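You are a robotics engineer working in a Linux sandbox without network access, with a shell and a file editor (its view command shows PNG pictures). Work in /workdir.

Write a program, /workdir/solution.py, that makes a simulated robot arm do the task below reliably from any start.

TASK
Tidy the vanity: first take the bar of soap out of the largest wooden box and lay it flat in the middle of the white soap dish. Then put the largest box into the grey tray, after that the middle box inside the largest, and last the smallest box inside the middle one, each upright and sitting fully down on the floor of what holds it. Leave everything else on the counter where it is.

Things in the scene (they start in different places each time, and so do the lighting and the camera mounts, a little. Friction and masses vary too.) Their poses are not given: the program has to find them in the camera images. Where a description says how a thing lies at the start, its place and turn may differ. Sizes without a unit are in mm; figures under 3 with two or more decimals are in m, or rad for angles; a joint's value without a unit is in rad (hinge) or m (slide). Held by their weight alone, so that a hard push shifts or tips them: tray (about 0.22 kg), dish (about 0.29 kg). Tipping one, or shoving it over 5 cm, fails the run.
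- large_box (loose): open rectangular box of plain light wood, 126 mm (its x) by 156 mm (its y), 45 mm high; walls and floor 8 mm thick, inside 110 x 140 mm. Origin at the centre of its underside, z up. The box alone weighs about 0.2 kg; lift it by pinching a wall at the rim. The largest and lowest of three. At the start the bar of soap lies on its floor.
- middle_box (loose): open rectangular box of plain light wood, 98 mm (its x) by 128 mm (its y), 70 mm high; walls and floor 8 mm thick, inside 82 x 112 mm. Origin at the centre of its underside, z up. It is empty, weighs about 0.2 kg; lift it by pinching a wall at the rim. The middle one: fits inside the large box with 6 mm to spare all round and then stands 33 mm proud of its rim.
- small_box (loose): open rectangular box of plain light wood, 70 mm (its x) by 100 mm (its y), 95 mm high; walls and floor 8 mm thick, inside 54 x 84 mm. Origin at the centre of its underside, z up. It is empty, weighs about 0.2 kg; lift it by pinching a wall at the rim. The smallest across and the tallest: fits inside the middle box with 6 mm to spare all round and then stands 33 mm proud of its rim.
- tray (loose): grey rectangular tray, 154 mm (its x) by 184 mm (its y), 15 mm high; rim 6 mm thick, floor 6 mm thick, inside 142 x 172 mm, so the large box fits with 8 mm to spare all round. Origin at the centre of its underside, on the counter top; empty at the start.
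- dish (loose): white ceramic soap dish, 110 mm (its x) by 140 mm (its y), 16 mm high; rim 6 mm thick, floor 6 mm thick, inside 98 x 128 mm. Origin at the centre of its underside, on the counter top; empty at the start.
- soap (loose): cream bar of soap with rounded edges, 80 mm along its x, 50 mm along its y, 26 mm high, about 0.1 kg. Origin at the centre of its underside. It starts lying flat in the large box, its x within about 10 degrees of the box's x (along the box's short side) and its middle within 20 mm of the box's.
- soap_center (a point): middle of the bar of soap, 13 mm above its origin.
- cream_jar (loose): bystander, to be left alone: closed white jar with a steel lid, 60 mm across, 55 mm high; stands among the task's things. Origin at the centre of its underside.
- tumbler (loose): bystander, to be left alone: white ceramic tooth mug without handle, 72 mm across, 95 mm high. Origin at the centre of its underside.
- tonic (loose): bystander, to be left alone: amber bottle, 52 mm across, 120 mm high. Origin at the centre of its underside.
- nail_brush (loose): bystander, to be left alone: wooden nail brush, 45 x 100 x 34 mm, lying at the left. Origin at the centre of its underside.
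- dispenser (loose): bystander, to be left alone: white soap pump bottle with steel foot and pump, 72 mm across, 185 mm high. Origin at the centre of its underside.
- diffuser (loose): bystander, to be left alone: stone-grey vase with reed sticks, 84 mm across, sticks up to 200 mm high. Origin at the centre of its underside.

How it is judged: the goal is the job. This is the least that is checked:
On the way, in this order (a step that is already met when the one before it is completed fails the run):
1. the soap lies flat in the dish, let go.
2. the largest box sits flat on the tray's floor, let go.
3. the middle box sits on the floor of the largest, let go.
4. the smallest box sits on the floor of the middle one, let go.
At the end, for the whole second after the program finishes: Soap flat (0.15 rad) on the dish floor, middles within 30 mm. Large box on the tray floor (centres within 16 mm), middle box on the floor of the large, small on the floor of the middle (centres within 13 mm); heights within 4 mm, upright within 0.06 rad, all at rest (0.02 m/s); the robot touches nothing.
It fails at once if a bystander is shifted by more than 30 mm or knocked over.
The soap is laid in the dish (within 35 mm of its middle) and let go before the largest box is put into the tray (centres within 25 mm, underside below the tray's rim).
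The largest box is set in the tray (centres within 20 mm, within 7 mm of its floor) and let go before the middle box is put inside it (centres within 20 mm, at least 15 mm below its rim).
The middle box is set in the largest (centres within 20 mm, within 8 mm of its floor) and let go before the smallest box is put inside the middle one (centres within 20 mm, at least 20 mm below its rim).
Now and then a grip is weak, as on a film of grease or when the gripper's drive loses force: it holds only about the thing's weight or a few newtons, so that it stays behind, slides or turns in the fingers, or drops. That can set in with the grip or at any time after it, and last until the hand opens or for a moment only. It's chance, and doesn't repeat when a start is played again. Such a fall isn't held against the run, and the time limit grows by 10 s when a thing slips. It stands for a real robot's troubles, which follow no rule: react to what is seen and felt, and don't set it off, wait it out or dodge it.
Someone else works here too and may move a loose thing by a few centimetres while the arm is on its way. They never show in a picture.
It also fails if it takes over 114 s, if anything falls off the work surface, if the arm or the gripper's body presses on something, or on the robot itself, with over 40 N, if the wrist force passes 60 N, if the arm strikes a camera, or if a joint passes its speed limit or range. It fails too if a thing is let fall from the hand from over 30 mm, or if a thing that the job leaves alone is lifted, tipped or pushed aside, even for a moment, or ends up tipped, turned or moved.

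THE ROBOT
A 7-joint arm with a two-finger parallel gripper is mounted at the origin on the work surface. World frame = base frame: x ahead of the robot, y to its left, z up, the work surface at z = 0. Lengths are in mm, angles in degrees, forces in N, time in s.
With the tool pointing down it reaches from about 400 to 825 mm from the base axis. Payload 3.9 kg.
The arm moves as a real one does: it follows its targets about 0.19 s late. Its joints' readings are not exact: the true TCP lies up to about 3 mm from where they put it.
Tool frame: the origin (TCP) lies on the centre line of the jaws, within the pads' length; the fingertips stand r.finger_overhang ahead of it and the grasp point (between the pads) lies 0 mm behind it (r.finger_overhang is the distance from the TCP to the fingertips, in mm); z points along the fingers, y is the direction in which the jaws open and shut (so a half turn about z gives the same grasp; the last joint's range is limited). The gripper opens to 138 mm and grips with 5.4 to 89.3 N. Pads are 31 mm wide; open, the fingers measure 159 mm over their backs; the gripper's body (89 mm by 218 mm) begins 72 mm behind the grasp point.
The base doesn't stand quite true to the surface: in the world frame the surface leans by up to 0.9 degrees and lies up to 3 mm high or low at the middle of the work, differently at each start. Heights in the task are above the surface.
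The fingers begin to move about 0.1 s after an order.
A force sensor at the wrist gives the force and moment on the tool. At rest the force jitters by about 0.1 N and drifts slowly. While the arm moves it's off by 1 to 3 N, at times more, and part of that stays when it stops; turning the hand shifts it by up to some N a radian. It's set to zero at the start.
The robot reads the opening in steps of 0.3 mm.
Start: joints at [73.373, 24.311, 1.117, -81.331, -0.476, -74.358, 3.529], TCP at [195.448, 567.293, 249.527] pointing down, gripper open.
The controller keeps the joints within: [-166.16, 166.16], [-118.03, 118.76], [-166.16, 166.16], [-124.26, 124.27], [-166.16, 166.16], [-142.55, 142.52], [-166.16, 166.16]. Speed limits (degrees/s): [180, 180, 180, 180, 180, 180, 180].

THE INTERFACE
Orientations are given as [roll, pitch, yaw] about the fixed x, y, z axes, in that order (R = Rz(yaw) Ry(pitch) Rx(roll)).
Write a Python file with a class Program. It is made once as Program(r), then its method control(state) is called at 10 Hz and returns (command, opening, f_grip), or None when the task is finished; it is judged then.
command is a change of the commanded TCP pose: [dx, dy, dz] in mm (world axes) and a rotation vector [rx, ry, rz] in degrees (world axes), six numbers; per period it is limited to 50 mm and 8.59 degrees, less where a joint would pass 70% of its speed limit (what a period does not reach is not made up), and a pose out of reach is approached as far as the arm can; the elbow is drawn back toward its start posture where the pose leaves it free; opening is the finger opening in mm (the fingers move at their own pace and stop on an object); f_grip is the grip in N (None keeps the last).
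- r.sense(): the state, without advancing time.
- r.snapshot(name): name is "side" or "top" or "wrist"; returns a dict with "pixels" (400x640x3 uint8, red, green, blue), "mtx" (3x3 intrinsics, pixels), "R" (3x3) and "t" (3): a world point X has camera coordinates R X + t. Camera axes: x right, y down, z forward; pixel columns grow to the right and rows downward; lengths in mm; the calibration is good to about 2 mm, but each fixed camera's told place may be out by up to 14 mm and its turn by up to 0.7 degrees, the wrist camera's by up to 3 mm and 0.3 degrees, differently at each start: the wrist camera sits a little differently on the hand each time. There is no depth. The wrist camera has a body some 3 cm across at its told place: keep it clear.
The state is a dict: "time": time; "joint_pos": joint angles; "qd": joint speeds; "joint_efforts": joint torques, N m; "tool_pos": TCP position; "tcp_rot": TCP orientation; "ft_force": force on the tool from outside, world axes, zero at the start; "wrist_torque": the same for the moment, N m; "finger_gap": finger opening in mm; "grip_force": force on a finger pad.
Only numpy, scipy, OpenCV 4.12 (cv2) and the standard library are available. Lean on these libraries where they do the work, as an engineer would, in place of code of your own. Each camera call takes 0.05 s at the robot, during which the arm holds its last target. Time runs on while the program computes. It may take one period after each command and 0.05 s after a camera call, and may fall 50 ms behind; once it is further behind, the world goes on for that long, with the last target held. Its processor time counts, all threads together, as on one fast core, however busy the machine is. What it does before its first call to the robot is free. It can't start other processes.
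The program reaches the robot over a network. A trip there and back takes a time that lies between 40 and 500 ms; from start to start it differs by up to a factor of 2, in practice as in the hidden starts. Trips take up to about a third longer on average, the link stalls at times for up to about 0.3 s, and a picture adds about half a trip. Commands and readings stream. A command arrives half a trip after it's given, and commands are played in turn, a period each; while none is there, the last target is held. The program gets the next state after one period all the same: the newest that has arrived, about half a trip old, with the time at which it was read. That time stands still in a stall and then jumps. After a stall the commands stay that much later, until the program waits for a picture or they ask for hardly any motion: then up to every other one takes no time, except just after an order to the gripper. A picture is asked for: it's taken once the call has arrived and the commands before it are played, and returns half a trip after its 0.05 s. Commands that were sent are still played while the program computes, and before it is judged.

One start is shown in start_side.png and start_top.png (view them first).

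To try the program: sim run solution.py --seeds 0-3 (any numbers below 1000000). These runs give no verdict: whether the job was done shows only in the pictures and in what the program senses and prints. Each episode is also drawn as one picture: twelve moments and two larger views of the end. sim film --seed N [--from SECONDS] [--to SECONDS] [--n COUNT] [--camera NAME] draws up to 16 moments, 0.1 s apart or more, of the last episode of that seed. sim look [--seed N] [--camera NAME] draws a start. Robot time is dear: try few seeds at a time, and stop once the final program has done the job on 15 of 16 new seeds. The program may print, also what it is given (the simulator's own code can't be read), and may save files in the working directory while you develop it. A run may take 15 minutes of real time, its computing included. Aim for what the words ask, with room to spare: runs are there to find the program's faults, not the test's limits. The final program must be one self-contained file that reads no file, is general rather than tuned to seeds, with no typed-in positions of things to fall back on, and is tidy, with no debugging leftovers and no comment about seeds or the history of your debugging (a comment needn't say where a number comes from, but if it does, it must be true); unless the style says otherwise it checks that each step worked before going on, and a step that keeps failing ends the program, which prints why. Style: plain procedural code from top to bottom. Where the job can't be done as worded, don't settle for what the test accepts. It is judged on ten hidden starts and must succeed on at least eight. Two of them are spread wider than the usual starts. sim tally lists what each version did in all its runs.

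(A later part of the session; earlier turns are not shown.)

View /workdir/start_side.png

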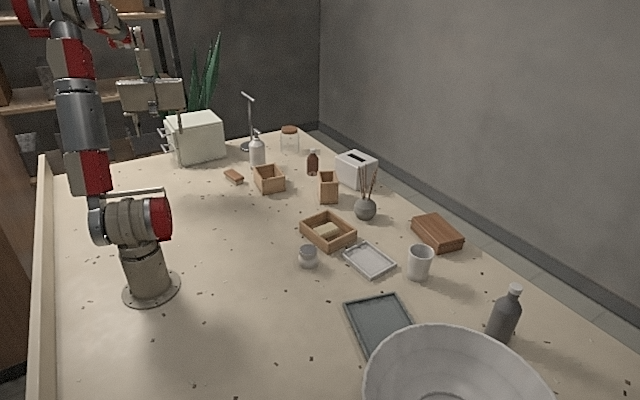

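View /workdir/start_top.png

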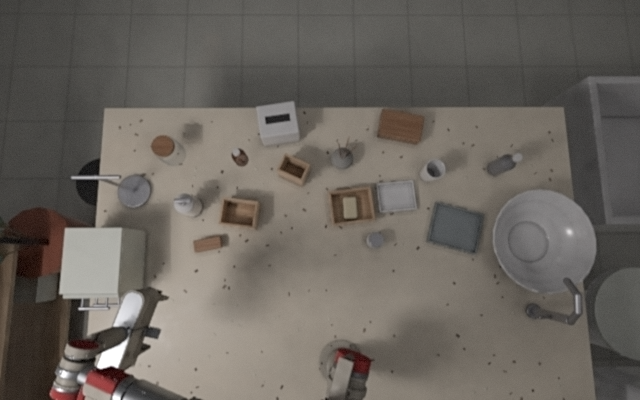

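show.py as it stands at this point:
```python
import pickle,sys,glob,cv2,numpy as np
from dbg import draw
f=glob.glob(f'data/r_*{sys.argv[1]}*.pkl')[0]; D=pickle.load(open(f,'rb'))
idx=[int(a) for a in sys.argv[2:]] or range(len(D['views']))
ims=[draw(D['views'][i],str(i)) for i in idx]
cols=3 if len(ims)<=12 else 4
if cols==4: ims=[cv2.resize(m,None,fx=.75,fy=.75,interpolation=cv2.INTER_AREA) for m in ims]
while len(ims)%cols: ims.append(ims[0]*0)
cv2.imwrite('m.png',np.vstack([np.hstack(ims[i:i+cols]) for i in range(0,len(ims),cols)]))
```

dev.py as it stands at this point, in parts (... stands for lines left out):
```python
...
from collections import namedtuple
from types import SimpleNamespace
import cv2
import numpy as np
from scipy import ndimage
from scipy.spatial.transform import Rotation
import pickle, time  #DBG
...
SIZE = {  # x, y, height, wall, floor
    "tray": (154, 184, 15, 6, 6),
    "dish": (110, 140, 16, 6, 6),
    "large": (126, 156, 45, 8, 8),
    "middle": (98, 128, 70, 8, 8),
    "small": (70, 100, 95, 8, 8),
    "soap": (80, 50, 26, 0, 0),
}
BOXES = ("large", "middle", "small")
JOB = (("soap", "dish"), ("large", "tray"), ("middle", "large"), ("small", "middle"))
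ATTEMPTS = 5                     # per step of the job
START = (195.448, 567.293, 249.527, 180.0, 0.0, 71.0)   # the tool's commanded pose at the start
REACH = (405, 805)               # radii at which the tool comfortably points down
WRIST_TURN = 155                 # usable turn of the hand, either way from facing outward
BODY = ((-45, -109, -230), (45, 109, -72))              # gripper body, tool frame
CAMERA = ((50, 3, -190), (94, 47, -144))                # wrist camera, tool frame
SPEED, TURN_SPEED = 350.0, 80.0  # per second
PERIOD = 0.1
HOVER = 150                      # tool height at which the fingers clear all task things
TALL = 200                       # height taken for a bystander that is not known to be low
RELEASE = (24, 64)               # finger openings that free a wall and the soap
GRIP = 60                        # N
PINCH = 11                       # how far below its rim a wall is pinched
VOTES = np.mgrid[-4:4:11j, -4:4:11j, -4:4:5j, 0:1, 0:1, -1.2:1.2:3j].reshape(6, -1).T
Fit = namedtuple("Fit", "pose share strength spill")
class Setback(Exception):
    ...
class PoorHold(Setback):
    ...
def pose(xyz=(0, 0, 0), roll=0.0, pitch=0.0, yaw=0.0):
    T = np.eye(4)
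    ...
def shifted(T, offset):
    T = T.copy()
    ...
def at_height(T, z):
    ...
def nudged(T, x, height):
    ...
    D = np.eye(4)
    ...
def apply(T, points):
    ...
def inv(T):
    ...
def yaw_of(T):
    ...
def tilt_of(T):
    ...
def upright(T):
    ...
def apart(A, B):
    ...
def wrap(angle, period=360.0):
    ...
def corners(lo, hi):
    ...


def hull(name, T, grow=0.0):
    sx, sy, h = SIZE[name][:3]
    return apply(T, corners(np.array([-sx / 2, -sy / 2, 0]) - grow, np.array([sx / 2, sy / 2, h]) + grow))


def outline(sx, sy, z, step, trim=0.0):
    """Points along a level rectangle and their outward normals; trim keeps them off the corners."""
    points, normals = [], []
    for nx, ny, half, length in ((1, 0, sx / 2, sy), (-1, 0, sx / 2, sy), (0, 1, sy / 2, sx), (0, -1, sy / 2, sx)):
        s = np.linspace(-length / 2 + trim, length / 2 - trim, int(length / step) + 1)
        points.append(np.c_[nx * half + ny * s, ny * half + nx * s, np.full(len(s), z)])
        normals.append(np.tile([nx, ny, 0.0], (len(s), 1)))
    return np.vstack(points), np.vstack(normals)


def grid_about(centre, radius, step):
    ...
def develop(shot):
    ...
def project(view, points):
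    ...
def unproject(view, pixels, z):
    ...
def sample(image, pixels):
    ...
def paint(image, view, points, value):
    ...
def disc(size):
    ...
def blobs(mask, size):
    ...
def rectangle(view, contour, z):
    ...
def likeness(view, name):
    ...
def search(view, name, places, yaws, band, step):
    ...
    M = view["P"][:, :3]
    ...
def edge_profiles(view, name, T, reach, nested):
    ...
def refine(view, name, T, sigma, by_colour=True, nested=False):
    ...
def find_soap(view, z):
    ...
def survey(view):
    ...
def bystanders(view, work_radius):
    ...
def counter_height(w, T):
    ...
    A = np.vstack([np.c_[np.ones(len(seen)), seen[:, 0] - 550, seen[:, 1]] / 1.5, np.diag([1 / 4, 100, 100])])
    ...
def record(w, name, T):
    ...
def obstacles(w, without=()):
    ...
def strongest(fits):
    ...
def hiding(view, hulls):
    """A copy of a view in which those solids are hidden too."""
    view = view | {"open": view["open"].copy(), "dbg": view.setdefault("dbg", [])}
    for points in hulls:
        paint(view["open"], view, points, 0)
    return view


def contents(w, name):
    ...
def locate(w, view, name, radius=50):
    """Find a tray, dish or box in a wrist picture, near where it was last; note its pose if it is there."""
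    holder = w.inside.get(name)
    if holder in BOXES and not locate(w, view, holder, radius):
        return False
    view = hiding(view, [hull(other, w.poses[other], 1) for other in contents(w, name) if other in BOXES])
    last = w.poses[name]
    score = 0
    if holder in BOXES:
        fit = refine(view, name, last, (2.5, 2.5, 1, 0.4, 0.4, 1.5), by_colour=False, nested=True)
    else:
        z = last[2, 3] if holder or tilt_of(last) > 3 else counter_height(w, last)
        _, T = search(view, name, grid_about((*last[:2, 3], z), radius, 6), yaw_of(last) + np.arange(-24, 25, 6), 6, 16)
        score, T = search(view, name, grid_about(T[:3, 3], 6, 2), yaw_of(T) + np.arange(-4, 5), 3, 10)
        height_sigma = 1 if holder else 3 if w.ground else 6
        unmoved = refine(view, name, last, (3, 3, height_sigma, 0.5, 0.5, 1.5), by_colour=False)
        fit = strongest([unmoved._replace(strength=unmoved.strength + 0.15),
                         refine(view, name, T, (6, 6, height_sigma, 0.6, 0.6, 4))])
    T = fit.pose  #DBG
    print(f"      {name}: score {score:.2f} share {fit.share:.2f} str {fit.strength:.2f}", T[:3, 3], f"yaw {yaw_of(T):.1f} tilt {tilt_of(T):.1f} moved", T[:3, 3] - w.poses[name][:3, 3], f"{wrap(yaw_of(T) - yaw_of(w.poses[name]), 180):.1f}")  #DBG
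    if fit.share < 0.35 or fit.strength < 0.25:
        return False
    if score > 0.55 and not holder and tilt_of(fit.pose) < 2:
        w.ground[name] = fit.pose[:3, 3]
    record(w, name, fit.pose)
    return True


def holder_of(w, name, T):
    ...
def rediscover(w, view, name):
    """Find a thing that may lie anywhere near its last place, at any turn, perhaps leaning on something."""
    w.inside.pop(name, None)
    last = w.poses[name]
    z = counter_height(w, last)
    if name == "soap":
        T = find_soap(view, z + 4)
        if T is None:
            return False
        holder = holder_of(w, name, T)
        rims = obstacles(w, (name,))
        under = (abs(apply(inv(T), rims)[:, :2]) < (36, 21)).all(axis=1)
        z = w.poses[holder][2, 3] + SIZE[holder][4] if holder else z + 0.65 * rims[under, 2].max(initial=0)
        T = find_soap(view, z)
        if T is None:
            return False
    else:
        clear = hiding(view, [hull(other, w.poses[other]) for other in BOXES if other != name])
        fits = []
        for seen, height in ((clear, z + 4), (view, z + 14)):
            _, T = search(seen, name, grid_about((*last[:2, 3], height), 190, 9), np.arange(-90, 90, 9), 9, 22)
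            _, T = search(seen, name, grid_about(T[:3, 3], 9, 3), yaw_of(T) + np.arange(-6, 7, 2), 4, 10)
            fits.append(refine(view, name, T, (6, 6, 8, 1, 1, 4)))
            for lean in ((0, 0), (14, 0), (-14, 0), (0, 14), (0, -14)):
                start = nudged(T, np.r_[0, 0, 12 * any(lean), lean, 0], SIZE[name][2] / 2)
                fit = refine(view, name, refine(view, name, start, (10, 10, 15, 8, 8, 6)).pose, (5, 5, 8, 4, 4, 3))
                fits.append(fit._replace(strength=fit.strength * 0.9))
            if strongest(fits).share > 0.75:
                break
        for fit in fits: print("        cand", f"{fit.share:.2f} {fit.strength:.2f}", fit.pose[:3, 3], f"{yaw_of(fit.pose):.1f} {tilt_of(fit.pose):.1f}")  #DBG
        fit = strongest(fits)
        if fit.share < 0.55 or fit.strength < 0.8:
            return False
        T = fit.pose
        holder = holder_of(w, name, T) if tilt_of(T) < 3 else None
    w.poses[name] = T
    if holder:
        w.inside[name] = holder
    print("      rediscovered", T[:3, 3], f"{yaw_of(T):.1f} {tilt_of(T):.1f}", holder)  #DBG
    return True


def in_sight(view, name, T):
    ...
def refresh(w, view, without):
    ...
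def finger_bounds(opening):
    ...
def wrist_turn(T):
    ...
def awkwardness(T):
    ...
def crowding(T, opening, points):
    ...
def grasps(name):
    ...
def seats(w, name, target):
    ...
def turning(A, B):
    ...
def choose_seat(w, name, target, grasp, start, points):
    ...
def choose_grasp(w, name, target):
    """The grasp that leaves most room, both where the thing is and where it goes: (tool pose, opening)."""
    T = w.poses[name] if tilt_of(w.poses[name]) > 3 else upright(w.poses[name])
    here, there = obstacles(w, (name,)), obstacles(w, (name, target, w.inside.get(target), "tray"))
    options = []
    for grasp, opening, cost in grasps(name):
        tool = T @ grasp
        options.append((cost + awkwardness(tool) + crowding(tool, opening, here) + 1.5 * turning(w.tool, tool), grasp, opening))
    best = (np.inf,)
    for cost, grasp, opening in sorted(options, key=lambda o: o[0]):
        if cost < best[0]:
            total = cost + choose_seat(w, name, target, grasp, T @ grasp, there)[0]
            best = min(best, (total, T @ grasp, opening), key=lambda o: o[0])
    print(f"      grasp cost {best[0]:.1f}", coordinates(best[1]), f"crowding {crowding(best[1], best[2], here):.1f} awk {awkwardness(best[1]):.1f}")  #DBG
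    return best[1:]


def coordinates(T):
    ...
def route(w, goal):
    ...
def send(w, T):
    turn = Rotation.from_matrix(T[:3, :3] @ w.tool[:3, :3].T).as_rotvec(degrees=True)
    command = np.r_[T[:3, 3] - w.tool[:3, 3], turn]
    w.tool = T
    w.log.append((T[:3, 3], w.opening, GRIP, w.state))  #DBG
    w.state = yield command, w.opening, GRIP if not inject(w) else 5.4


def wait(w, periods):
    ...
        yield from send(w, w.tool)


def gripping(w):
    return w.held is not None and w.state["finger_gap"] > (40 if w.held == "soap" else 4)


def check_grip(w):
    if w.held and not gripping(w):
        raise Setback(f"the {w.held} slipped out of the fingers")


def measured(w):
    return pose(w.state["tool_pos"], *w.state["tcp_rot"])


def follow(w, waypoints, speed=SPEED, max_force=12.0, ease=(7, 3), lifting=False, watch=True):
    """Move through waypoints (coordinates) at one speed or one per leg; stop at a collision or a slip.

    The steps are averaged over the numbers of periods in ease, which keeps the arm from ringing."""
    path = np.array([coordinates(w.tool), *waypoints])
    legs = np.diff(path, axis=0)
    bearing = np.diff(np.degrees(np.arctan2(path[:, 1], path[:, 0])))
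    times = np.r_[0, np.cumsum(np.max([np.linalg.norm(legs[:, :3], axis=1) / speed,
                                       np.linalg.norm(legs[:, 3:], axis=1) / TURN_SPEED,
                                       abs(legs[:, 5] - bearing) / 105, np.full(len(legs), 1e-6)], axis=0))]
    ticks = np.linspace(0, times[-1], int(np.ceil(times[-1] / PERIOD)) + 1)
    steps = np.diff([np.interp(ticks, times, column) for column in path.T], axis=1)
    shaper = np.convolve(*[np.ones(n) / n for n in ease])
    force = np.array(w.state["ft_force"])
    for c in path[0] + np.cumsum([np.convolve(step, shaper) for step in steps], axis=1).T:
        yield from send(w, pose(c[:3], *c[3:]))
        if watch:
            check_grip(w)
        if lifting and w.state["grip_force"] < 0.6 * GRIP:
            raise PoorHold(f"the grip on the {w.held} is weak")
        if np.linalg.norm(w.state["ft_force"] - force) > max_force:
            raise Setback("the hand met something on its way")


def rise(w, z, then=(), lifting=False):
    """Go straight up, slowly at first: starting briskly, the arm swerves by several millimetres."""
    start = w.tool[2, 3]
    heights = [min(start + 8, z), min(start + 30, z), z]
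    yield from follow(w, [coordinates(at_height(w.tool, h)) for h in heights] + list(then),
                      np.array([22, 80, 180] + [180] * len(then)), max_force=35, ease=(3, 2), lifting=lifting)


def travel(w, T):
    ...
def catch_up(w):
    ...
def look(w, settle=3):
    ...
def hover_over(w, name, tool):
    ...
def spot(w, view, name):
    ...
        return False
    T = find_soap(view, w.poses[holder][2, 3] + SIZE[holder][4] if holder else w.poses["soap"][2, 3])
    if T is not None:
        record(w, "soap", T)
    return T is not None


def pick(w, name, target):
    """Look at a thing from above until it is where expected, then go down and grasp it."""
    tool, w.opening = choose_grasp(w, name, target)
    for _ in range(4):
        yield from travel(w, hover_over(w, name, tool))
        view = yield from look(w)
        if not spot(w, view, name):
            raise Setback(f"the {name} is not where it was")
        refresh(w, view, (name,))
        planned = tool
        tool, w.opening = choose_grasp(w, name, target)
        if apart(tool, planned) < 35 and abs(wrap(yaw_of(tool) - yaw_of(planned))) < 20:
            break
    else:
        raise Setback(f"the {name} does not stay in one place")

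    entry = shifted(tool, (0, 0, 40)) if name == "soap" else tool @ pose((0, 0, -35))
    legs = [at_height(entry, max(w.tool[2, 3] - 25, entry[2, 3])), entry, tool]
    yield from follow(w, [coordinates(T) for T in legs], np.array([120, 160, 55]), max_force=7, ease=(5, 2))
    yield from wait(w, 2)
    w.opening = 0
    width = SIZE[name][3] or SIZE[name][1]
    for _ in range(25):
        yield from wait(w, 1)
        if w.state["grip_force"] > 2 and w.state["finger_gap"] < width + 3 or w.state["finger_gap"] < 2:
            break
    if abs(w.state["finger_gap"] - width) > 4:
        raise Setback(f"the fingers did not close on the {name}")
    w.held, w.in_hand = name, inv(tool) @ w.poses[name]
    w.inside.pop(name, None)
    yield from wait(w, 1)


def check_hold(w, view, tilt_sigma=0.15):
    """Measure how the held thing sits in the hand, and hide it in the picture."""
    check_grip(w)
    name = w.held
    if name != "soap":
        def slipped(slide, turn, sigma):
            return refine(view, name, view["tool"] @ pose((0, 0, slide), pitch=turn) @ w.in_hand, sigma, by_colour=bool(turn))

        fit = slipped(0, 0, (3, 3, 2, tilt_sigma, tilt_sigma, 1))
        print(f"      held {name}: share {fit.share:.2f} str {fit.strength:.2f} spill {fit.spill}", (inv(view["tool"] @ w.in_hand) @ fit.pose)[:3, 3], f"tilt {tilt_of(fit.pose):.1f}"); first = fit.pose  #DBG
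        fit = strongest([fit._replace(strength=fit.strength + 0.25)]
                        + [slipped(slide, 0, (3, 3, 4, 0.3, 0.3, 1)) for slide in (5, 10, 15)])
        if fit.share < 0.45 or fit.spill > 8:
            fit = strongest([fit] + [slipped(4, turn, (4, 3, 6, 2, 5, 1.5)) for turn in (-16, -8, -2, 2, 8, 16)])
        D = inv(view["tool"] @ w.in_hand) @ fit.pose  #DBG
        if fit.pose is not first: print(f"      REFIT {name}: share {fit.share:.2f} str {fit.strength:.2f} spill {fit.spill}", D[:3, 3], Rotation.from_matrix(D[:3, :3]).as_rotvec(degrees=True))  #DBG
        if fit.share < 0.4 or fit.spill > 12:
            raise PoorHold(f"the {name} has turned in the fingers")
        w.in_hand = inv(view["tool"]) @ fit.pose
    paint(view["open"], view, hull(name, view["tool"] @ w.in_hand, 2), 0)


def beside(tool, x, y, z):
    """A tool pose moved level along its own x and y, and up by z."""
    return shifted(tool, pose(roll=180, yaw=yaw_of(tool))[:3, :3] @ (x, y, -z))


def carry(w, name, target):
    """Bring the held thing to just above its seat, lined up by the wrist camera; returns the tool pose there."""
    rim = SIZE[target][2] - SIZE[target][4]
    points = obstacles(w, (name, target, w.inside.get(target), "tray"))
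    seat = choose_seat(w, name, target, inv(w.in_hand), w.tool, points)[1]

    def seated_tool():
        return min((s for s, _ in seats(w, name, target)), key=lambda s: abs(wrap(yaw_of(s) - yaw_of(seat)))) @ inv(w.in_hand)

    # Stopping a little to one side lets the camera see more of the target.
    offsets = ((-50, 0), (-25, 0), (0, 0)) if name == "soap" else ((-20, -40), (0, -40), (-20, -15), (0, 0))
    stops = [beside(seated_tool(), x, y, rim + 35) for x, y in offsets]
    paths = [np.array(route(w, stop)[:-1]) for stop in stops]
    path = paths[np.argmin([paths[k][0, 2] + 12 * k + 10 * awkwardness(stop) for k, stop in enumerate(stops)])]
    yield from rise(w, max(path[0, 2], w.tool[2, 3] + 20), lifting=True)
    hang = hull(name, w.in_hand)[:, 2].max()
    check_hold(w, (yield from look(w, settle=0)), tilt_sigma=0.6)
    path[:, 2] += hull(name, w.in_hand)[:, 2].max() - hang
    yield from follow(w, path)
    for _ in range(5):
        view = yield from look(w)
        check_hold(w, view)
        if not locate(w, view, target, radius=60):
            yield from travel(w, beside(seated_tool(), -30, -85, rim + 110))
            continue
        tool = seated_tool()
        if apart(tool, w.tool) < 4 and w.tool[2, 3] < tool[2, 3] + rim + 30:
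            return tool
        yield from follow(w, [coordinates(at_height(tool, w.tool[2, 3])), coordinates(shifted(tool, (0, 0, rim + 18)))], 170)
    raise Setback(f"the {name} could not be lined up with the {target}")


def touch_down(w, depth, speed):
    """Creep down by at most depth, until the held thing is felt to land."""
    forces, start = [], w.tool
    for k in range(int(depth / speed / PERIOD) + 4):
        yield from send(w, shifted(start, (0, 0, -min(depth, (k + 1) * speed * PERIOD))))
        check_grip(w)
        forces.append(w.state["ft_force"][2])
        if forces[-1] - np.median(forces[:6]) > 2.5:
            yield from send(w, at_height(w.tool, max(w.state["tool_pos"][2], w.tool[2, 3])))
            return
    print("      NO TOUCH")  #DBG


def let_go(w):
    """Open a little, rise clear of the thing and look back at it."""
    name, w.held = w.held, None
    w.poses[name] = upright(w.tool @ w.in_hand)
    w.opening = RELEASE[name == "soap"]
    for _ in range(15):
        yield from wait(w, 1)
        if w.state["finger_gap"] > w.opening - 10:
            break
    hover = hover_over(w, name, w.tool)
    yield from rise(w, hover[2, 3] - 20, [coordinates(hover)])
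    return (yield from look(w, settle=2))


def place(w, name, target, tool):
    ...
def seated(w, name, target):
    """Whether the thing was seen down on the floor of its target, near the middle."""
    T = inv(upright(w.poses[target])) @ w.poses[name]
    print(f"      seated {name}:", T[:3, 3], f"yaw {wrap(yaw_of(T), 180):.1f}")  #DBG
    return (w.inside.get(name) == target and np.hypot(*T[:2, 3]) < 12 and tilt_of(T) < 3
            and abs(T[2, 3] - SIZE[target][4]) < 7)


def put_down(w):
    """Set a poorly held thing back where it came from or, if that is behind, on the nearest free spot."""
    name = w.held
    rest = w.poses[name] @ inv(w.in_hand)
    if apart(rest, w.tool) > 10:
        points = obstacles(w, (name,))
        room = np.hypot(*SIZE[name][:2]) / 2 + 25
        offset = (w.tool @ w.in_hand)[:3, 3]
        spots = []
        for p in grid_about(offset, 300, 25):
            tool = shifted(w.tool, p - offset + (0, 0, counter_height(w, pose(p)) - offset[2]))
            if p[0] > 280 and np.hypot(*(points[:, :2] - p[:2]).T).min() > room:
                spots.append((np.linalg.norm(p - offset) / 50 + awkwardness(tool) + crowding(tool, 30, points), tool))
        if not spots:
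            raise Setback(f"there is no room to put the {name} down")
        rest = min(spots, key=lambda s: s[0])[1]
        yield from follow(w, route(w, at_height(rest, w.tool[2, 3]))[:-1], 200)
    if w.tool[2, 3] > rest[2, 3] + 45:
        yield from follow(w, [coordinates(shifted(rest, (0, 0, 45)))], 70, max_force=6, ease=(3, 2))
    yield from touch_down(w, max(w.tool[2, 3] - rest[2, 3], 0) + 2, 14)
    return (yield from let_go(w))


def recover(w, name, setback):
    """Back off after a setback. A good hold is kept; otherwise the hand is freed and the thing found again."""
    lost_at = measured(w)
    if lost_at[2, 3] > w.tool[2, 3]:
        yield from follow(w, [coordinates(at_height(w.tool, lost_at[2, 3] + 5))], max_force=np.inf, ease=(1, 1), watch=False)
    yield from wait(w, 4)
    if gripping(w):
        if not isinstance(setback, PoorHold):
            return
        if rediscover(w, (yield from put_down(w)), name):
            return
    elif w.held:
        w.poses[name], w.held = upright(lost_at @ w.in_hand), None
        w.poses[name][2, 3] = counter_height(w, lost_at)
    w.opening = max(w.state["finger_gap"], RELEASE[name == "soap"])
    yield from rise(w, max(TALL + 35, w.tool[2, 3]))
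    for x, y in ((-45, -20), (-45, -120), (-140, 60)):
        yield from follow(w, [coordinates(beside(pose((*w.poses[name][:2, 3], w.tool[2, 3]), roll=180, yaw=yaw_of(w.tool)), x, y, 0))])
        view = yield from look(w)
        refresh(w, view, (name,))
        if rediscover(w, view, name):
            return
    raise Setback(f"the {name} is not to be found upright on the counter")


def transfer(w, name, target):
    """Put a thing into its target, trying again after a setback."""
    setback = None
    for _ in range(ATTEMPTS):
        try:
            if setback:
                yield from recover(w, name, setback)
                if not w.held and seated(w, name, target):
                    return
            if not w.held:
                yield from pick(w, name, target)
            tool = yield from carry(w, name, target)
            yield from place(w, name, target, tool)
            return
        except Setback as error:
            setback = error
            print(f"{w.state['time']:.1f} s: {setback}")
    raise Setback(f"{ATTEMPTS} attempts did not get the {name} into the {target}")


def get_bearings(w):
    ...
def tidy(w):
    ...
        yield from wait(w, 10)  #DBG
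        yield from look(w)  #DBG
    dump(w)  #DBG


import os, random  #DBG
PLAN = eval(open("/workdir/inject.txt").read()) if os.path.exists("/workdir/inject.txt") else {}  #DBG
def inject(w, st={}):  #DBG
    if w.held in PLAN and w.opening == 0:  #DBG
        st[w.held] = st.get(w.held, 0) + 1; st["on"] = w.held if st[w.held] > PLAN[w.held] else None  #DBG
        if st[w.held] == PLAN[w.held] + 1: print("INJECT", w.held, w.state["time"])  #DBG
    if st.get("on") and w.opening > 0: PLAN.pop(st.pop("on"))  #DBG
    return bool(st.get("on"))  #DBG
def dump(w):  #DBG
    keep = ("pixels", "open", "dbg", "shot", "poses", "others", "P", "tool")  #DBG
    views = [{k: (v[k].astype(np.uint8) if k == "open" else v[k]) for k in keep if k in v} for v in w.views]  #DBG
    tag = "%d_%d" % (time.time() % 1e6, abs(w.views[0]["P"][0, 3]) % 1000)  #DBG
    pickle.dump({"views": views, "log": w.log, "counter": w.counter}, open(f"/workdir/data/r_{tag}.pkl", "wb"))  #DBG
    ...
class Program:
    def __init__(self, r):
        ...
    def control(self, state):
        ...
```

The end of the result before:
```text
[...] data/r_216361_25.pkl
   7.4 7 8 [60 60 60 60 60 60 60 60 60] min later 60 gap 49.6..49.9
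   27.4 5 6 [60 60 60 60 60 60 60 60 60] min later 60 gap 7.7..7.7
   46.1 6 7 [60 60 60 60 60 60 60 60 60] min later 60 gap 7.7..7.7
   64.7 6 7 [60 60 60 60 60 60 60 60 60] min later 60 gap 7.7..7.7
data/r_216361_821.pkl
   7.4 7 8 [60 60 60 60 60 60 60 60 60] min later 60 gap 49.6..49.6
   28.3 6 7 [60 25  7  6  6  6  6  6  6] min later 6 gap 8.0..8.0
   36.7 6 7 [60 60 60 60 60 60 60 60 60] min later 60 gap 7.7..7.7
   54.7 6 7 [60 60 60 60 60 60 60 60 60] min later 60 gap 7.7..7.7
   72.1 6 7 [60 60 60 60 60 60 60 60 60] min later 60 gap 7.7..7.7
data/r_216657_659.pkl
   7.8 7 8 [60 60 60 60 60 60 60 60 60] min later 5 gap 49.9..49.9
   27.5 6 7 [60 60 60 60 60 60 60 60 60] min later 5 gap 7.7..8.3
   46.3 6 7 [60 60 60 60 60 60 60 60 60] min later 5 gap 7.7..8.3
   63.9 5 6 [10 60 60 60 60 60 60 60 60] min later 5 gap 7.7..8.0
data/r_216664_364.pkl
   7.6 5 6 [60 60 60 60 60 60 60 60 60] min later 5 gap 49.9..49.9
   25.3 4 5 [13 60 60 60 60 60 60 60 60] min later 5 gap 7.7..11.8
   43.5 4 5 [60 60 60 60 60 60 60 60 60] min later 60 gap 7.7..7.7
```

```bash
cd /workdir; cp dev.py dev_v4.py; cat > ed.py <<'E'
s=open('dev.py').read()
def rep(a,b,n=1):
    global s
    assert s.count(a)==n,(s.count(a),a)
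    s=s.replace(a,b)

rep('''def outline(sx, sy''','''def settled(name, T):
    """A pose that leans only as much as a fit may be out, set upright about the middle of its rim."""
    h = SIZE[name][2]
    return T if tilt_of(T) > 3 else pose(T[:3, 3] + h * T[:3, 2] - (0, 0, h), yaw=yaw_of(T))


def outline(sx, sy''')
rep("    record(w, name, fit.pose)\n","    record(w, name, settled(name, fit.pose))\n")
rep('''        T = fit.pose
        holder = holder_of''','''        T = settled(name, fit.pose)
        holder = holder_of''')
rep("    T = w.poses[name] if tilt_of(w.poses[name]) > 3 else upright(w.poses[name])\n","    T = w.poses[name]\n")

rep('''def measured(w):''','''def check_steady(w):
    """A box that swings down prises the fingers apart."""
    check_grip(w)
    if w.held in BOXES and w.state["finger_gap"] > SIZE[w.held][3] + 1.5:
        raise PoorHold(f"the {w.held} has swung down in the fingers")


def check_firm(w):
    check_steady(w)
    if w.state["grip_force"] < 0.6 * GRIP:
        raise PoorHold(f"the grip on the {w.held} is weak")


def measured(w):''')
rep("ease=(7, 3), lifting=False, watch=True):","ease=(7, 3), watch=check_grip):")
rep('''        if watch:
            check_grip(w)
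        if lifting and w.state["grip_force"] < 0.6 * GRIP:
            raise PoorHold(f"the grip on the {w.held} is weak")
''','''        if watch:
            watch(w)
''')
rep("def rise(w, z, then=(), lifting=False):","def rise(w, z, then=(), watch=check_grip):")
rep("ease=(3, 2), lifting=lifting)","ease=(3, 2), watch=watch)")

a=s.index("    yield from wait(w, 2)\n    w.opening = 0\n"); b=s.index("def check_hold(")
s=s[:a]+'''    yield from wait(w, 2)
    yield from close_on(w, name)


'''+s[b:]
rep('''def pick(w, name, target):''','''def close_on(w, name):
    w.opening = 0
    width = SIZE[name][3] or SIZE[name][1]
    for _ in range(25):
        yield from wait(w, 1)
        if w.state["grip_force"] > 2 and w.state["finger_gap"] < width + 3 or w.state["finger_gap"] < 2:
            break
    if abs(w.state["finger_gap"] - width) > 4:
        raise Setback(f"the fingers did not close on the {name}")
    w.held, w.in_hand = name, inv(w.tool) @ w.poses[name]
    w.inside.pop(name, None)
    yield from wait(w, 1)


def open_fingers(w):
    w.opening, w.held = RELEASE[w.held == "soap"], None
    for _ in range(15):
        yield from wait(w, 1)
        if w.state["finger_gap"] > w.opening - 10:
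            break


def pick(w, name, target):''')
rep('''    name, w.held = w.held, None
    w.poses[name] = upright(w.tool @ w.in_hand)
    w.opening = RELEASE[name == "soap"]
    for _ in range(15):
        yield from wait(w, 1)
        if w.state["finger_gap"] > w.opening - 10:
            break
''','''    name = w.held
    w.poses[name] = upright(w.tool @ w.in_hand)
    yield from open_fingers(w)
''')

a=s.index("    yield from rise(w, max(path[0, 2], w.tool[2, 3] + 20), lifting=True)"); b=s.index("def touch_down(")
s=s[:a]+'''    yield from rise(w, max(path[0, 2], w.tool[2, 3] + 20), watch=check_firm if over_origin(w) else check_steady)
    hang = hull(name, w.in_hand)[:, 2].max()
    check_hold(w, (yield from look(w, settle=0)), tilt_sigma=0.6)
    path[:, 2] += hull(name, w.in_hand)[:, 2].max() - hang
    yield from follow(w, path, watch=check_steady)

    for retry, (x, y) in enumerate(((-30, -85), (-90, -30), (0, 0))):
        view = yield from look(w)
        check_hold(w, view)
        if locate(w, view, target, radius=60):
            tool, from_aside = seated_tool(), dict(w.poses)
            yield from follow(w, [coordinates(at_height(tool, w.tool[2, 3])), coordinates(shifted(tool, (0, 0, rim + 18)))],
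                              170, watch=check_steady)
            # From here the held thing hides much of the target: this look only shows whether either has moved.
            view = yield from look(w)
            check_hold(w, view)
            unmoved = locate(w, view, target, radius=60) and apart(w.poses[target], from_aside[target]) < 9
            if unmoved or retry:
                w.poses = from_aside
                return seated_tool()
        yield from travel(w, beside(seated_tool(), x, y, rim + 90))
    raise Setback(f"the {name} could not be lined up with the {target}")


'''+s[b:]
rep('''def carry(w, name, target):''','''def over_origin(w):
    """Whether the held thing is still above the place where it was grasped."""
    return apart(w.tool @ w.in_hand, w.poses[w.held]) < 25


def carry(w, name, target):''')
rep('''    check_grip(w)
    name = w.held
    if name != "soap":''','''    check_steady(w)
    name = w.held
    if name != "soap":''')

a=s.index("def put_down("); b=s.index("def transfer(")
s=s[:a]+'''def put_down(w):
    """Set a poorly held thing back where it came from or, if that is behind, on the nearest free spot."""
    name = w.held
    rest = at_height(w.tool, (w.poses[name] @ inv(w.in_hand))[2, 3])
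    if not over_origin(w):
        points = obstacles(w, (name,))
        room = np.hypot(*SIZE[name][:2]) / 2 + 25
        here = (w.tool @ w.in_hand)[:3, 3]
        spots = []
        for p in grid_about(here, 300, 25):
            tool = shifted(w.tool, p - here + (0, 0, counter_height(w, pose(p)) - here[2]))
            if p[0] > 280 and np.hypot(*(points[:, :2] - p[:2]).T).min() > room:
                spots.append((np.linalg.norm(p - here) / 50 + awkwardness(tool) + crowding(tool, 30, points), tool))
        if not spots:
            raise Setback(f"there is no room to put the {name} down")
        rest = min(spots, key=lambda s: s[0])[1]
        path = np.array(route(w, at_height(rest, w.tool[2, 3]))[:-1]) + (0, 0, SWING, 0, 0, 0)
        yield from rise(w, path[0, 2])
        yield from follow(w, path, 200)
    if w.tool[2, 3] > rest[2, 3] + 45:
        yield from follow(w, [coordinates(shifted(rest, (0, 0, 45)))], 70, max_force=15, ease=(3, 2))
    yield from touch_down(w, max(w.tool[2, 3] - rest[2, 3], 0) + 2, 14)
    return (yield from let_go(w))


def recover(w, name, setback):
    """Back off after a setback. A good hold is kept and one that is weak from the outset is taken anew;
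    otherwise the hand is freed and the thing found again."""
    lost_at = measured(w)
    if gripping(w) and isinstance(setback, PoorHold):
        grasped = w.poses[name] @ inv(w.in_hand)
        if np.linalg.norm(w.tool[:3, 3] - grasped[:3, 3]) < 15:
            yield from follow(w, [coordinates(grasped)], 30, ease=(2, 2))
            yield from open_fingers(w)
            yield from close_on(w, name)
            return
    if lost_at[2, 3] > w.tool[2, 3]:
        yield from follow(w, [coordinates(at_height(w.tool, lost_at[2, 3] + 5))], max_force=np.inf, ease=(1, 1), watch=None)
    yield from wait(w, 4)
    if gripping(w):
        if not isinstance(setback, PoorHold):
            return
        if rediscover(w, (yield from put_down(w)), name):
            return
    elif w.held:
        w.poses[name], w.held = upright(lost_at @ w.in_hand), None
        w.poses[name][2, 3] = counter_height(w, lost_at)
    w.opening = max(w.state["finger_gap"], RELEASE[name == "soap"])
    yield from rise(w, max(TALL + 35, w.tool[2, 3]))
    for x, y in ((-45, -20), (-45, -120), (-140, 60)):
        yield from follow(w, [coordinates(beside(pose((*w.poses[name][:2, 3], w.tool[2, 3]), roll=180, yaw=yaw_of(w.tool)), x, y, 0))])
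        view = yield from look(w)
        refresh(w, view, (name,))
        if rediscover(w, view, name):
            return
    raise Setback(f"the {name} is not to be found upright on the counter")


'''+s[b:]
rep('''VOTES =''','''SWING = 70                       # how much lower a poorly held box may hang
VOTES =''')
rep('''    w.state = yield command, w.opening, GRIP if not inject(w) else 5.4
''','''    if inject(w): w.state = yield command, w.state["finger_gap"] + 3, GRIP; return  #DBG
    w.state = yield command, w.opening, GRIP
''')
a=s.index("def inject("); b=s.index("def dump(")
s=s[:a]+'''def inject(w, st={}):  #DBG
    if w.held in PLAN and w.opening == 0:  #DBG
        st[w.held] = st.get(w.held, 0) + 1  #DBG
        if st[w.held] == PLAN[w.held] + 1: print("INJECT", w.held, w.state["time"])  #DBG
        return PLAN[w.held] < st[w.held] <= PLAN[w.held] + 2  #DBG
'''+s[b:]
rep('''    view = view | {"open": view["open"].copy(), "dbg": view.setdefault("dbg", [])}''','''    view.setdefault("dbg", [])  #DBG
    view = view | {"open": view["open"].copy()}''')
open('dev.py','w').write(s)
E
python3 ed.py && python3 -m py_compile dev.py && sim run dev.py --seeds 40-43 > o.txt; grep -v "grasp cost\|held \|: score\|soap blob\|look \|cand" o.txt | cut -c1-200
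```

```text
seed 40: ran (80.43 s, 1.08 s of it while the program computed)
  peaks (forces smoothed over 0.04 s; joint_speed as a share of its limit): {'wrist_N': 19.41, 'joint_speed': 0.52}
  printed:
    {'tray': 0.77, 'dish': 0.91, 'large': 0.57, 'middle': 0.56, 'small': 0.47}
      soap t=3.8
          landed 0.8 from expected [ 0.4 -0.2]
          seated soap: [1.7 1.7 6. ] yaw 0.1
      large t=20.5
          landed 0.2 from expected [ 0.6 -0.7]
          seated large: [ 1.8 -0.5  6.2] yaw -0.1
      middle t=40.0
          landed -0.3 from expected [ 0.3 -0.3]
          seated middle: [1.9 0.1 7.8] yaw 0.3
      small t=60.0
          landed -0.7 from expected [ 0.2 -0.1]
          seated small: [3.1 0.  7.7] yaw -0.1
    done
    saved 216970_415
seed 41: ran (109.62 s, 2.13 s of it while the program computed)
  peaks (forces smoothed over 0.04 s; joint_speed as a share of its limit): {'wrist_N': 23.28, 'joint_speed': 0.38}; upsets: ['dish was moved 15 mm at 11.5 s']
  printed:
    {'tray': 0.69, 'dish': 0.87, 'large': 0.69, 'middle': 0.6, 'small': 0.74}
      soap t=4.2
          landed 1.5 from expected [ 0.2 -0.3]
          seated soap: [-0.6 -0.3  6. ] yaw -0.5
      large t=20.5
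          landed 9.0 from expected [ 1.7 -0.8]
          seated large: [ 2.5  0.3 13.4] yaw 0.1
    38.0 s: the large does not sit in the tray
          rediscovered [ 636.7 -186.    12.8] 2.7 0.0 tray
          seated large: [ 1.8  1.2 13.9] yaw -0.0
          landed 9.1 from expected [ 1.1 -0.8]
          seated large: [ 1.8 -0.7 14.2] yaw -0.6
    55.7 s: the large does not sit in the tray
          rediscovered [ 636.3 -187.    12.5] 2.0 0.0 tray
          seated large: [ 1.4  0.3 14.4] yaw -0.6
          landed 9.3 from expected [ 0.6 -0.9]
          seated large: [ 1.4 -0.6 14.4] yaw -0.5
    73.5 s: the large does not sit in the tray
          rediscovered [ 635.8 -187.    12.6] 2.0 0.0 tray
          seated large: [ 1.1  0.3 14.6] yaw -0.5
          landed 12.1 from expected [ 1.1 -0.9]
          seated large: [ 2.  -0.8 17.3] yaw -0.6
    90.8 s: the large does not sit in the tray
          rediscovered [ 635.7 -187.7   12.3] 1.6 0.0 tray
          seated large: [ 1.6  0.2 17.4] yaw -0.7
    105.3 s: the hand met something on its way
    giving up: 5 attempts did not get the large into the tray
          RESYNC [ 1.4 -1.   5.9]
    saved 216987_135
seed 42: ran (82.13 s, 1.1 s of it while the program computed)
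  peaks (forces smoothed over 0.04 s; joint_speed as a share of its limit): {'wrist_N': 19.58, 'joint_speed': 0.26}
  printed:
    {'tray': 0.74, 'dish': 0.83, 'large': 0.68, 'middle': 0.76, 'small': 0.59}
      soap t=3.3
          landed -0.4 from expected [ 0.5 -0.2]
          seated soap: [ 2.3 -0.7  6. ] yaw -89.4
      large t=21.2
          landed 0.1 from expected [ 0.5 -0.4]
          seated large: [ 1.4 -0.8  6.2] yaw 0.1
      middle t=41.5
          landed -0.8 from expected [ 0.3 -0.5]
          seated middle: [ 1.4 -0.8  7.4] yaw -0.0
      small t=61.8
          landed -2.5 from expected [ 0.3 -0.2]
          seated small: [ 1.6 -0.6  6.1] yaw 0.3
    done
    saved 216965_898
seed 43: ran (75.5 s, 0.81 s of it while the program computed)
  peaks (forces smoothed over 0.04 s; joint_speed as a share of its limit): {'wrist_N': 15.97, 'joint_speed': 0.43}
  printed:
    {'tray': 0.77, 'dish': 0.83, 'large': 0.77, 'middle': 0.86, 'small': 0.87}
      soap t=3.8
          landed -0.0 from expected [ 0.1 -0.1]
          seated soap: [ 0.8 -1.3  6. ] yaw -89.5
      large t=20.4
          landed -1.2 from expected [ 2.3 -0.7]
          seated large: [ 2.7 -0.9  5.5] yaw 0.0
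      middle t=36.7
          landed -0.1 from expected [ 0.6 -0.3]
          seated middle: [1.3 0.1 8.2] yaw 0.2
      small t=55.6
          landed -0.6 from expected [ 0.5 -0.3]
          seated small: [ 1.1 -0.4  7.7] yaw 0.4
    done
    saved 216967_521
seed 40 drawn, picture: /workdir/pics/film_21_40.png
seed 41 drawn, picture: /workdir/pics/film_21_41.png
seed 42 drawn, picture: /workdir/pics/film_21_42.png
seed 43 drawn, picture: /workdir/pics/film_21_43.png
4 run
```

```bash
cd /workdir; awk '/^seed 41: ran/,/^seed 42: ran/' o.txt | cut -c1-180 | head -70; python3 show.py 216987 0 7 8 9 10 11 12 13 14
```

View /workdir/m.png

```text
seed 41: ran (109.62 s, 2.13 s of it while the program computed)
  peaks (forces smoothed over 0.04 s; joint_speed as a share of its limit): {'wrist_N': 23.28, 'joint_speed': 0.38}; upsets: ['dish was moved 15 mm at 11.5 s']
  printed:
    {'tray': 0.69, 'dish': 0.87, 'large': 0.69, 'middle': 0.6, 'small': 0.74}
          grasp cost 1.6 [480. -24.  27. 180.   0.  -8.] crowding 0.0 awk 0.0
        look 1 t=4.2 [455.2 -20.5 240.  180.    0.   -8. ] err [-1.   0.7 -0.6] -0.03 gap 67.8 grip 0 [-0.3 -0.2 -1.4]
          large: score 0.95 share 0.92 str 2.50 [496.9 -35.    4.1] yaw -8.4 tilt 0.2 moved [ 16.9 -11.    4.1] -0.4
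          large: score 0.98 share 0.92 str 2.65 [496.9 -35.    4.1] yaw -8.4 tilt 0.1 moved [ 0.  -0.1  0.1] 0.0
          soap blob [502.7 -30.2  29.1] -5.6 80.3 50.3
      soap t=4.2
          grasp cost 1.5 [502.7 -30.2  31.1 180.    0.   -5.6] crowding 0.0 awk 0.0
        look 2 t=6.1 [477.8 -27.8 150.  180.    0.   -5.6] err [ 0.1  0.6 -0.2] -0.01 gap 67.8 grip 0 [ 0.3  0.4 -1.2]
          large: score 0.83 share 0.94 str 2.34 [497.2 -35.    3.7] yaw -8.4 tilt 0.2 moved [ 0.3 -0.1 -0.4] -0.0
          soap blob [502.6 -30.1  28.7] -5.3 79.9 50.4
          grasp cost 1.4 [502.6 -30.1  30.7 180.    0.   -5.3] crowding 0.0 awk 0.0
        look 3 t=10.4 [502.6 -30.1  94.  180.    0.   -5.3] err [  0.   -0.5 -10.3] -0.08 gap 49.9 grip 60 [-0.7 -0.1 -2.2]
        look 4 t=13.1 [ 453.9 -425.6   94.   180.     0.     2. ] err [ 0.1  0.9 -0.1] 0.02 gap 49.9 grip 60 [-0.1 -0.1 -2.8]
          dish: score 0.66 share 0.85 str 2.25 [ 500.4 -433.4    7.8] yaw 3.1 tilt 0.1 moved [-3.5 -9.6  7.8] 1.1
        look 5 t=15.1 [ 500.4 -433.4   60.8  180.     0.     3.1] err [1.7 0.2 0.8] 0.10 gap 49.9 grip 60 [-0.1  0.  -2.3]
          dish: score 0.59 share 0.91 str 1.71 [ 500.2 -433.1    7.8] yaw 3.0 tilt 0.0 moved [-0.2  0.3  0. ] -0.2
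          landed 1.5 from expected [ 0.2 -0.3]
        look 6 t=20.5 [ 475.5 -434.8  150.   180.     0.     3.1] err [ 4.4 -0.8  0.7] 0.15 gap 64.0 grip 0 [ 0.  -0.5 -1.2]
          dish: score 0.86 share 0.96 str 3.48 [ 500.  -433.4    8.7] yaw 3.0 tilt 0.1 moved [-0.4 -0.   0.8] -0.1
          soap blob [ 499.4 -433.8   31.7] 2.5 80.9 49.0
          seated soap: [-0.6 -0.3  6. ] yaw -0.5
      large t=20.5
          grasp cost 2.2 [555.5 -43.4  37.7 180.    0.   81.6] crowding 0.0 awk 0.0
        look 7 t=23.2 [551.9 -68.2 150.  180.    0.   81.6] err [-3.2 -1.3  0.1] -0.04 gap 27.8 grip 0 [-0.5 -0.1 -1.4]
          large: score 0.75 share 0.68 str 2.00 [496.8 -34.9   3.2] yaw -8.7 tilt 0.5 moved [-0.3 -0.  -0.5] -0.3
          grasp cost 1.6 [555.1 -43.4  37.2 180.    0.   81.3] crowding 0.0 awk 0.0
        look 8 t=27.7 [555.1 -43.4  69.  180.    0.   81.3] err [ 0.  -0.2 -5.9] -0.00 gap 7.7 grip 60 [ 0.3 -0.7 -3.8]
          held large: share 0.84 str 1.05 spill 0 [-0.7  0.7  0.6] tilt 0.4
        look 9 t=31.6 [ 620.2 -168.5   84.1  180.     0.   -88. ] err [-0.6  1.3 -1.9] 0.03 gap 7.7 grip 60 [ 0.2 -0.3 -3.8]
          held large: share 0.69 str 1.40 spill 0 [ 0.3 -0.1  0.2] tilt 0.6
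          tray: score 0.49 share 0.95 str 2.32 [ 634.9 -187.3   -1.1] yaw 2.7 tilt 0.1 moved [-5.   0.5 -1.1] 0.7
        look 10 t=33.6 [ 575.6 -189.3   65.2  179.9   -0.3  -87.3] err [ 0.2  0.2 -0.1] 0.02 gap 7.7 grip 60 [ 0.  -0.4 -4. ]
          held large: share 0.81 str 1.65 spill 0 [0.2 0.1 0.2] tilt 0.1
          tray: score 0.35 share 1.00 str 1.55 [ 636.5 -187.    -2.3] yaw 2.8 tilt 0.1 moved [ 1.6  0.3 -1.2] 0.1
          landed 9.0 from expected [ 1.7 -0.8]
        look 11 t=38.0 [ 574.6 -164.   150.   180.     0.   -87.4] err [ 0.4  0.2 -1.4] 0.10 gap 24.0 grip 0 [ 0.   0.2 -1.5]
          large: score 0.67 share 0.95 str 3.13 [ 637.3 -187.1   12.4] yaw -177.2 tilt 0.2 moved [ 2.4  0.2 -1.6] 0.1
          seated large: [ 2.5  0.3 13.4] yaw 0.1
    38.0 s: the large does not sit in the tray
        look 12 t=41.6 [ 655.3 -141.1  235.   180.     0.   -87.4] err [-0.1  0.2 -0.2] 0.01 gap 24.0 grip 0 [-0.  -0.7 -1.8]
            cand 0.96 4.28 [ 636.7 -186.6   12.8] 2.7 0.8
            cand 0.84 3.66 [ 636.7 -189.2   16.4] 2.4 5.3
            cand 0.99 3.87 [ 636.7 -187.1   13. ] 2.7 1.5
            cand 0.84 3.64 [ 636.7 -189.3   16.5] 2.3 5.4
            cand 0.83 3.70 [ 636.5 -188.9   15.9] 2.4 4.8
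            cand 0.98 3.87 [ 636.6 -187.3   13.2] 2.7 2.0
          rediscovered [ 636.7 -186.    12.8] 2.7 0.0 tray
          seated large: [ 1.8  1.2 13.9] yaw -0.0
          grasp cost 0.1 [ 577.7 -188.8   46.8  180.     0.   -87.3] crowding 0.0 awk 0.0
        look 13 t=43.8 [ 576.6 -163.8  150.   180.     0.   -87.3] err [0.6 0.4 0.1] 0.02 gap 28.2 grip 0 [ 0.4 -0.5 -1.4]
          large: score 0.68 share 0.97 str 3.30 [ 637.2 -187.2   12.3] yaw 2.8 tilt 0.2 moved [ 0.5 -1.1 -0.5] 0.1
          grasp cost 0.0 [ 578.4 -189.8   46.3  180.     0.   -87.2] crowding 0.0 awk 0.0
        look 14 t=47.8 [ 578.4 -189.8   67.9  180.     0.   -87.2] err [-2.7  1.2 -7.2] -0.02 gap 7.7 grip 60 [ 0.3 -0.6 -3.1]
          held large: share 0.72 str 1.49 spill 0 [ 0.2 -0.1  0.4] tilt 0.6
        look 15 t=49.5 [ 615.  -168.3   83.2  180.     0.   -87.3] err [-0.3 -0.  -0.4] -0.02 gap 7.7 grip 60 [ 0.2 -0.3 -4.2]
          held large: share 0.69 str 1.50 spill 0 [ 0.   0.  -0.2] tilt 0.4
          tray: score 0.49 share 0.96 str 2.19 [ 634.9 -187.3   -1.9] yaw 2.7 tilt 0.1 moved [-0.   0.  -0.8] -0.0
        look 16 t=51.5 [ 575.7 -190.1   64.7  180.2    0.4  -87.5] err [0.6 0.3 1.1] 0.01 gap 7.7 grip 60 [-0.  -0.4 -3.9]
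          held large: share 0.78 str 1.62 spill 0 [-0.1 -0.1  0.1] tilt 0.1
          tray: score 0.35 share 0.99 str 1.55 [ 636.5 -186.9   -2.6] yaw 2.7 tilt 0.0 moved [ 1.6  0.4 -0.8] 0.0
          landed 9.1 from expected [ 1.1 -0.8]
        look 17 t=55.6 [ 574.7 -164.9  150.   180.     0.   -87.6] err [ 1.   2.4 -1.4] 0.32 gap 24.0 grip 0 [ 0.3 -0.3 -1.2]
          large: score 0.67 share 0.99 str 3.29 [ 636.6 -188.1   12.3] yaw 2.0 tilt 0.3 moved [ 1.7 -0.8 -0.9] -0.6
          seated large: [ 1.8 -0.7 14.2] yaw -0.6
    55.7 s: the large does not sit in the tray
        look 18 t=59.2 [ 654.8 -142.2  235.   180.     0.   -87.6] err [-0.1 -0.1 -0.2] -0.02 gap 24.0 grip 0 [ 0.1 -0.4 -1.8]
```

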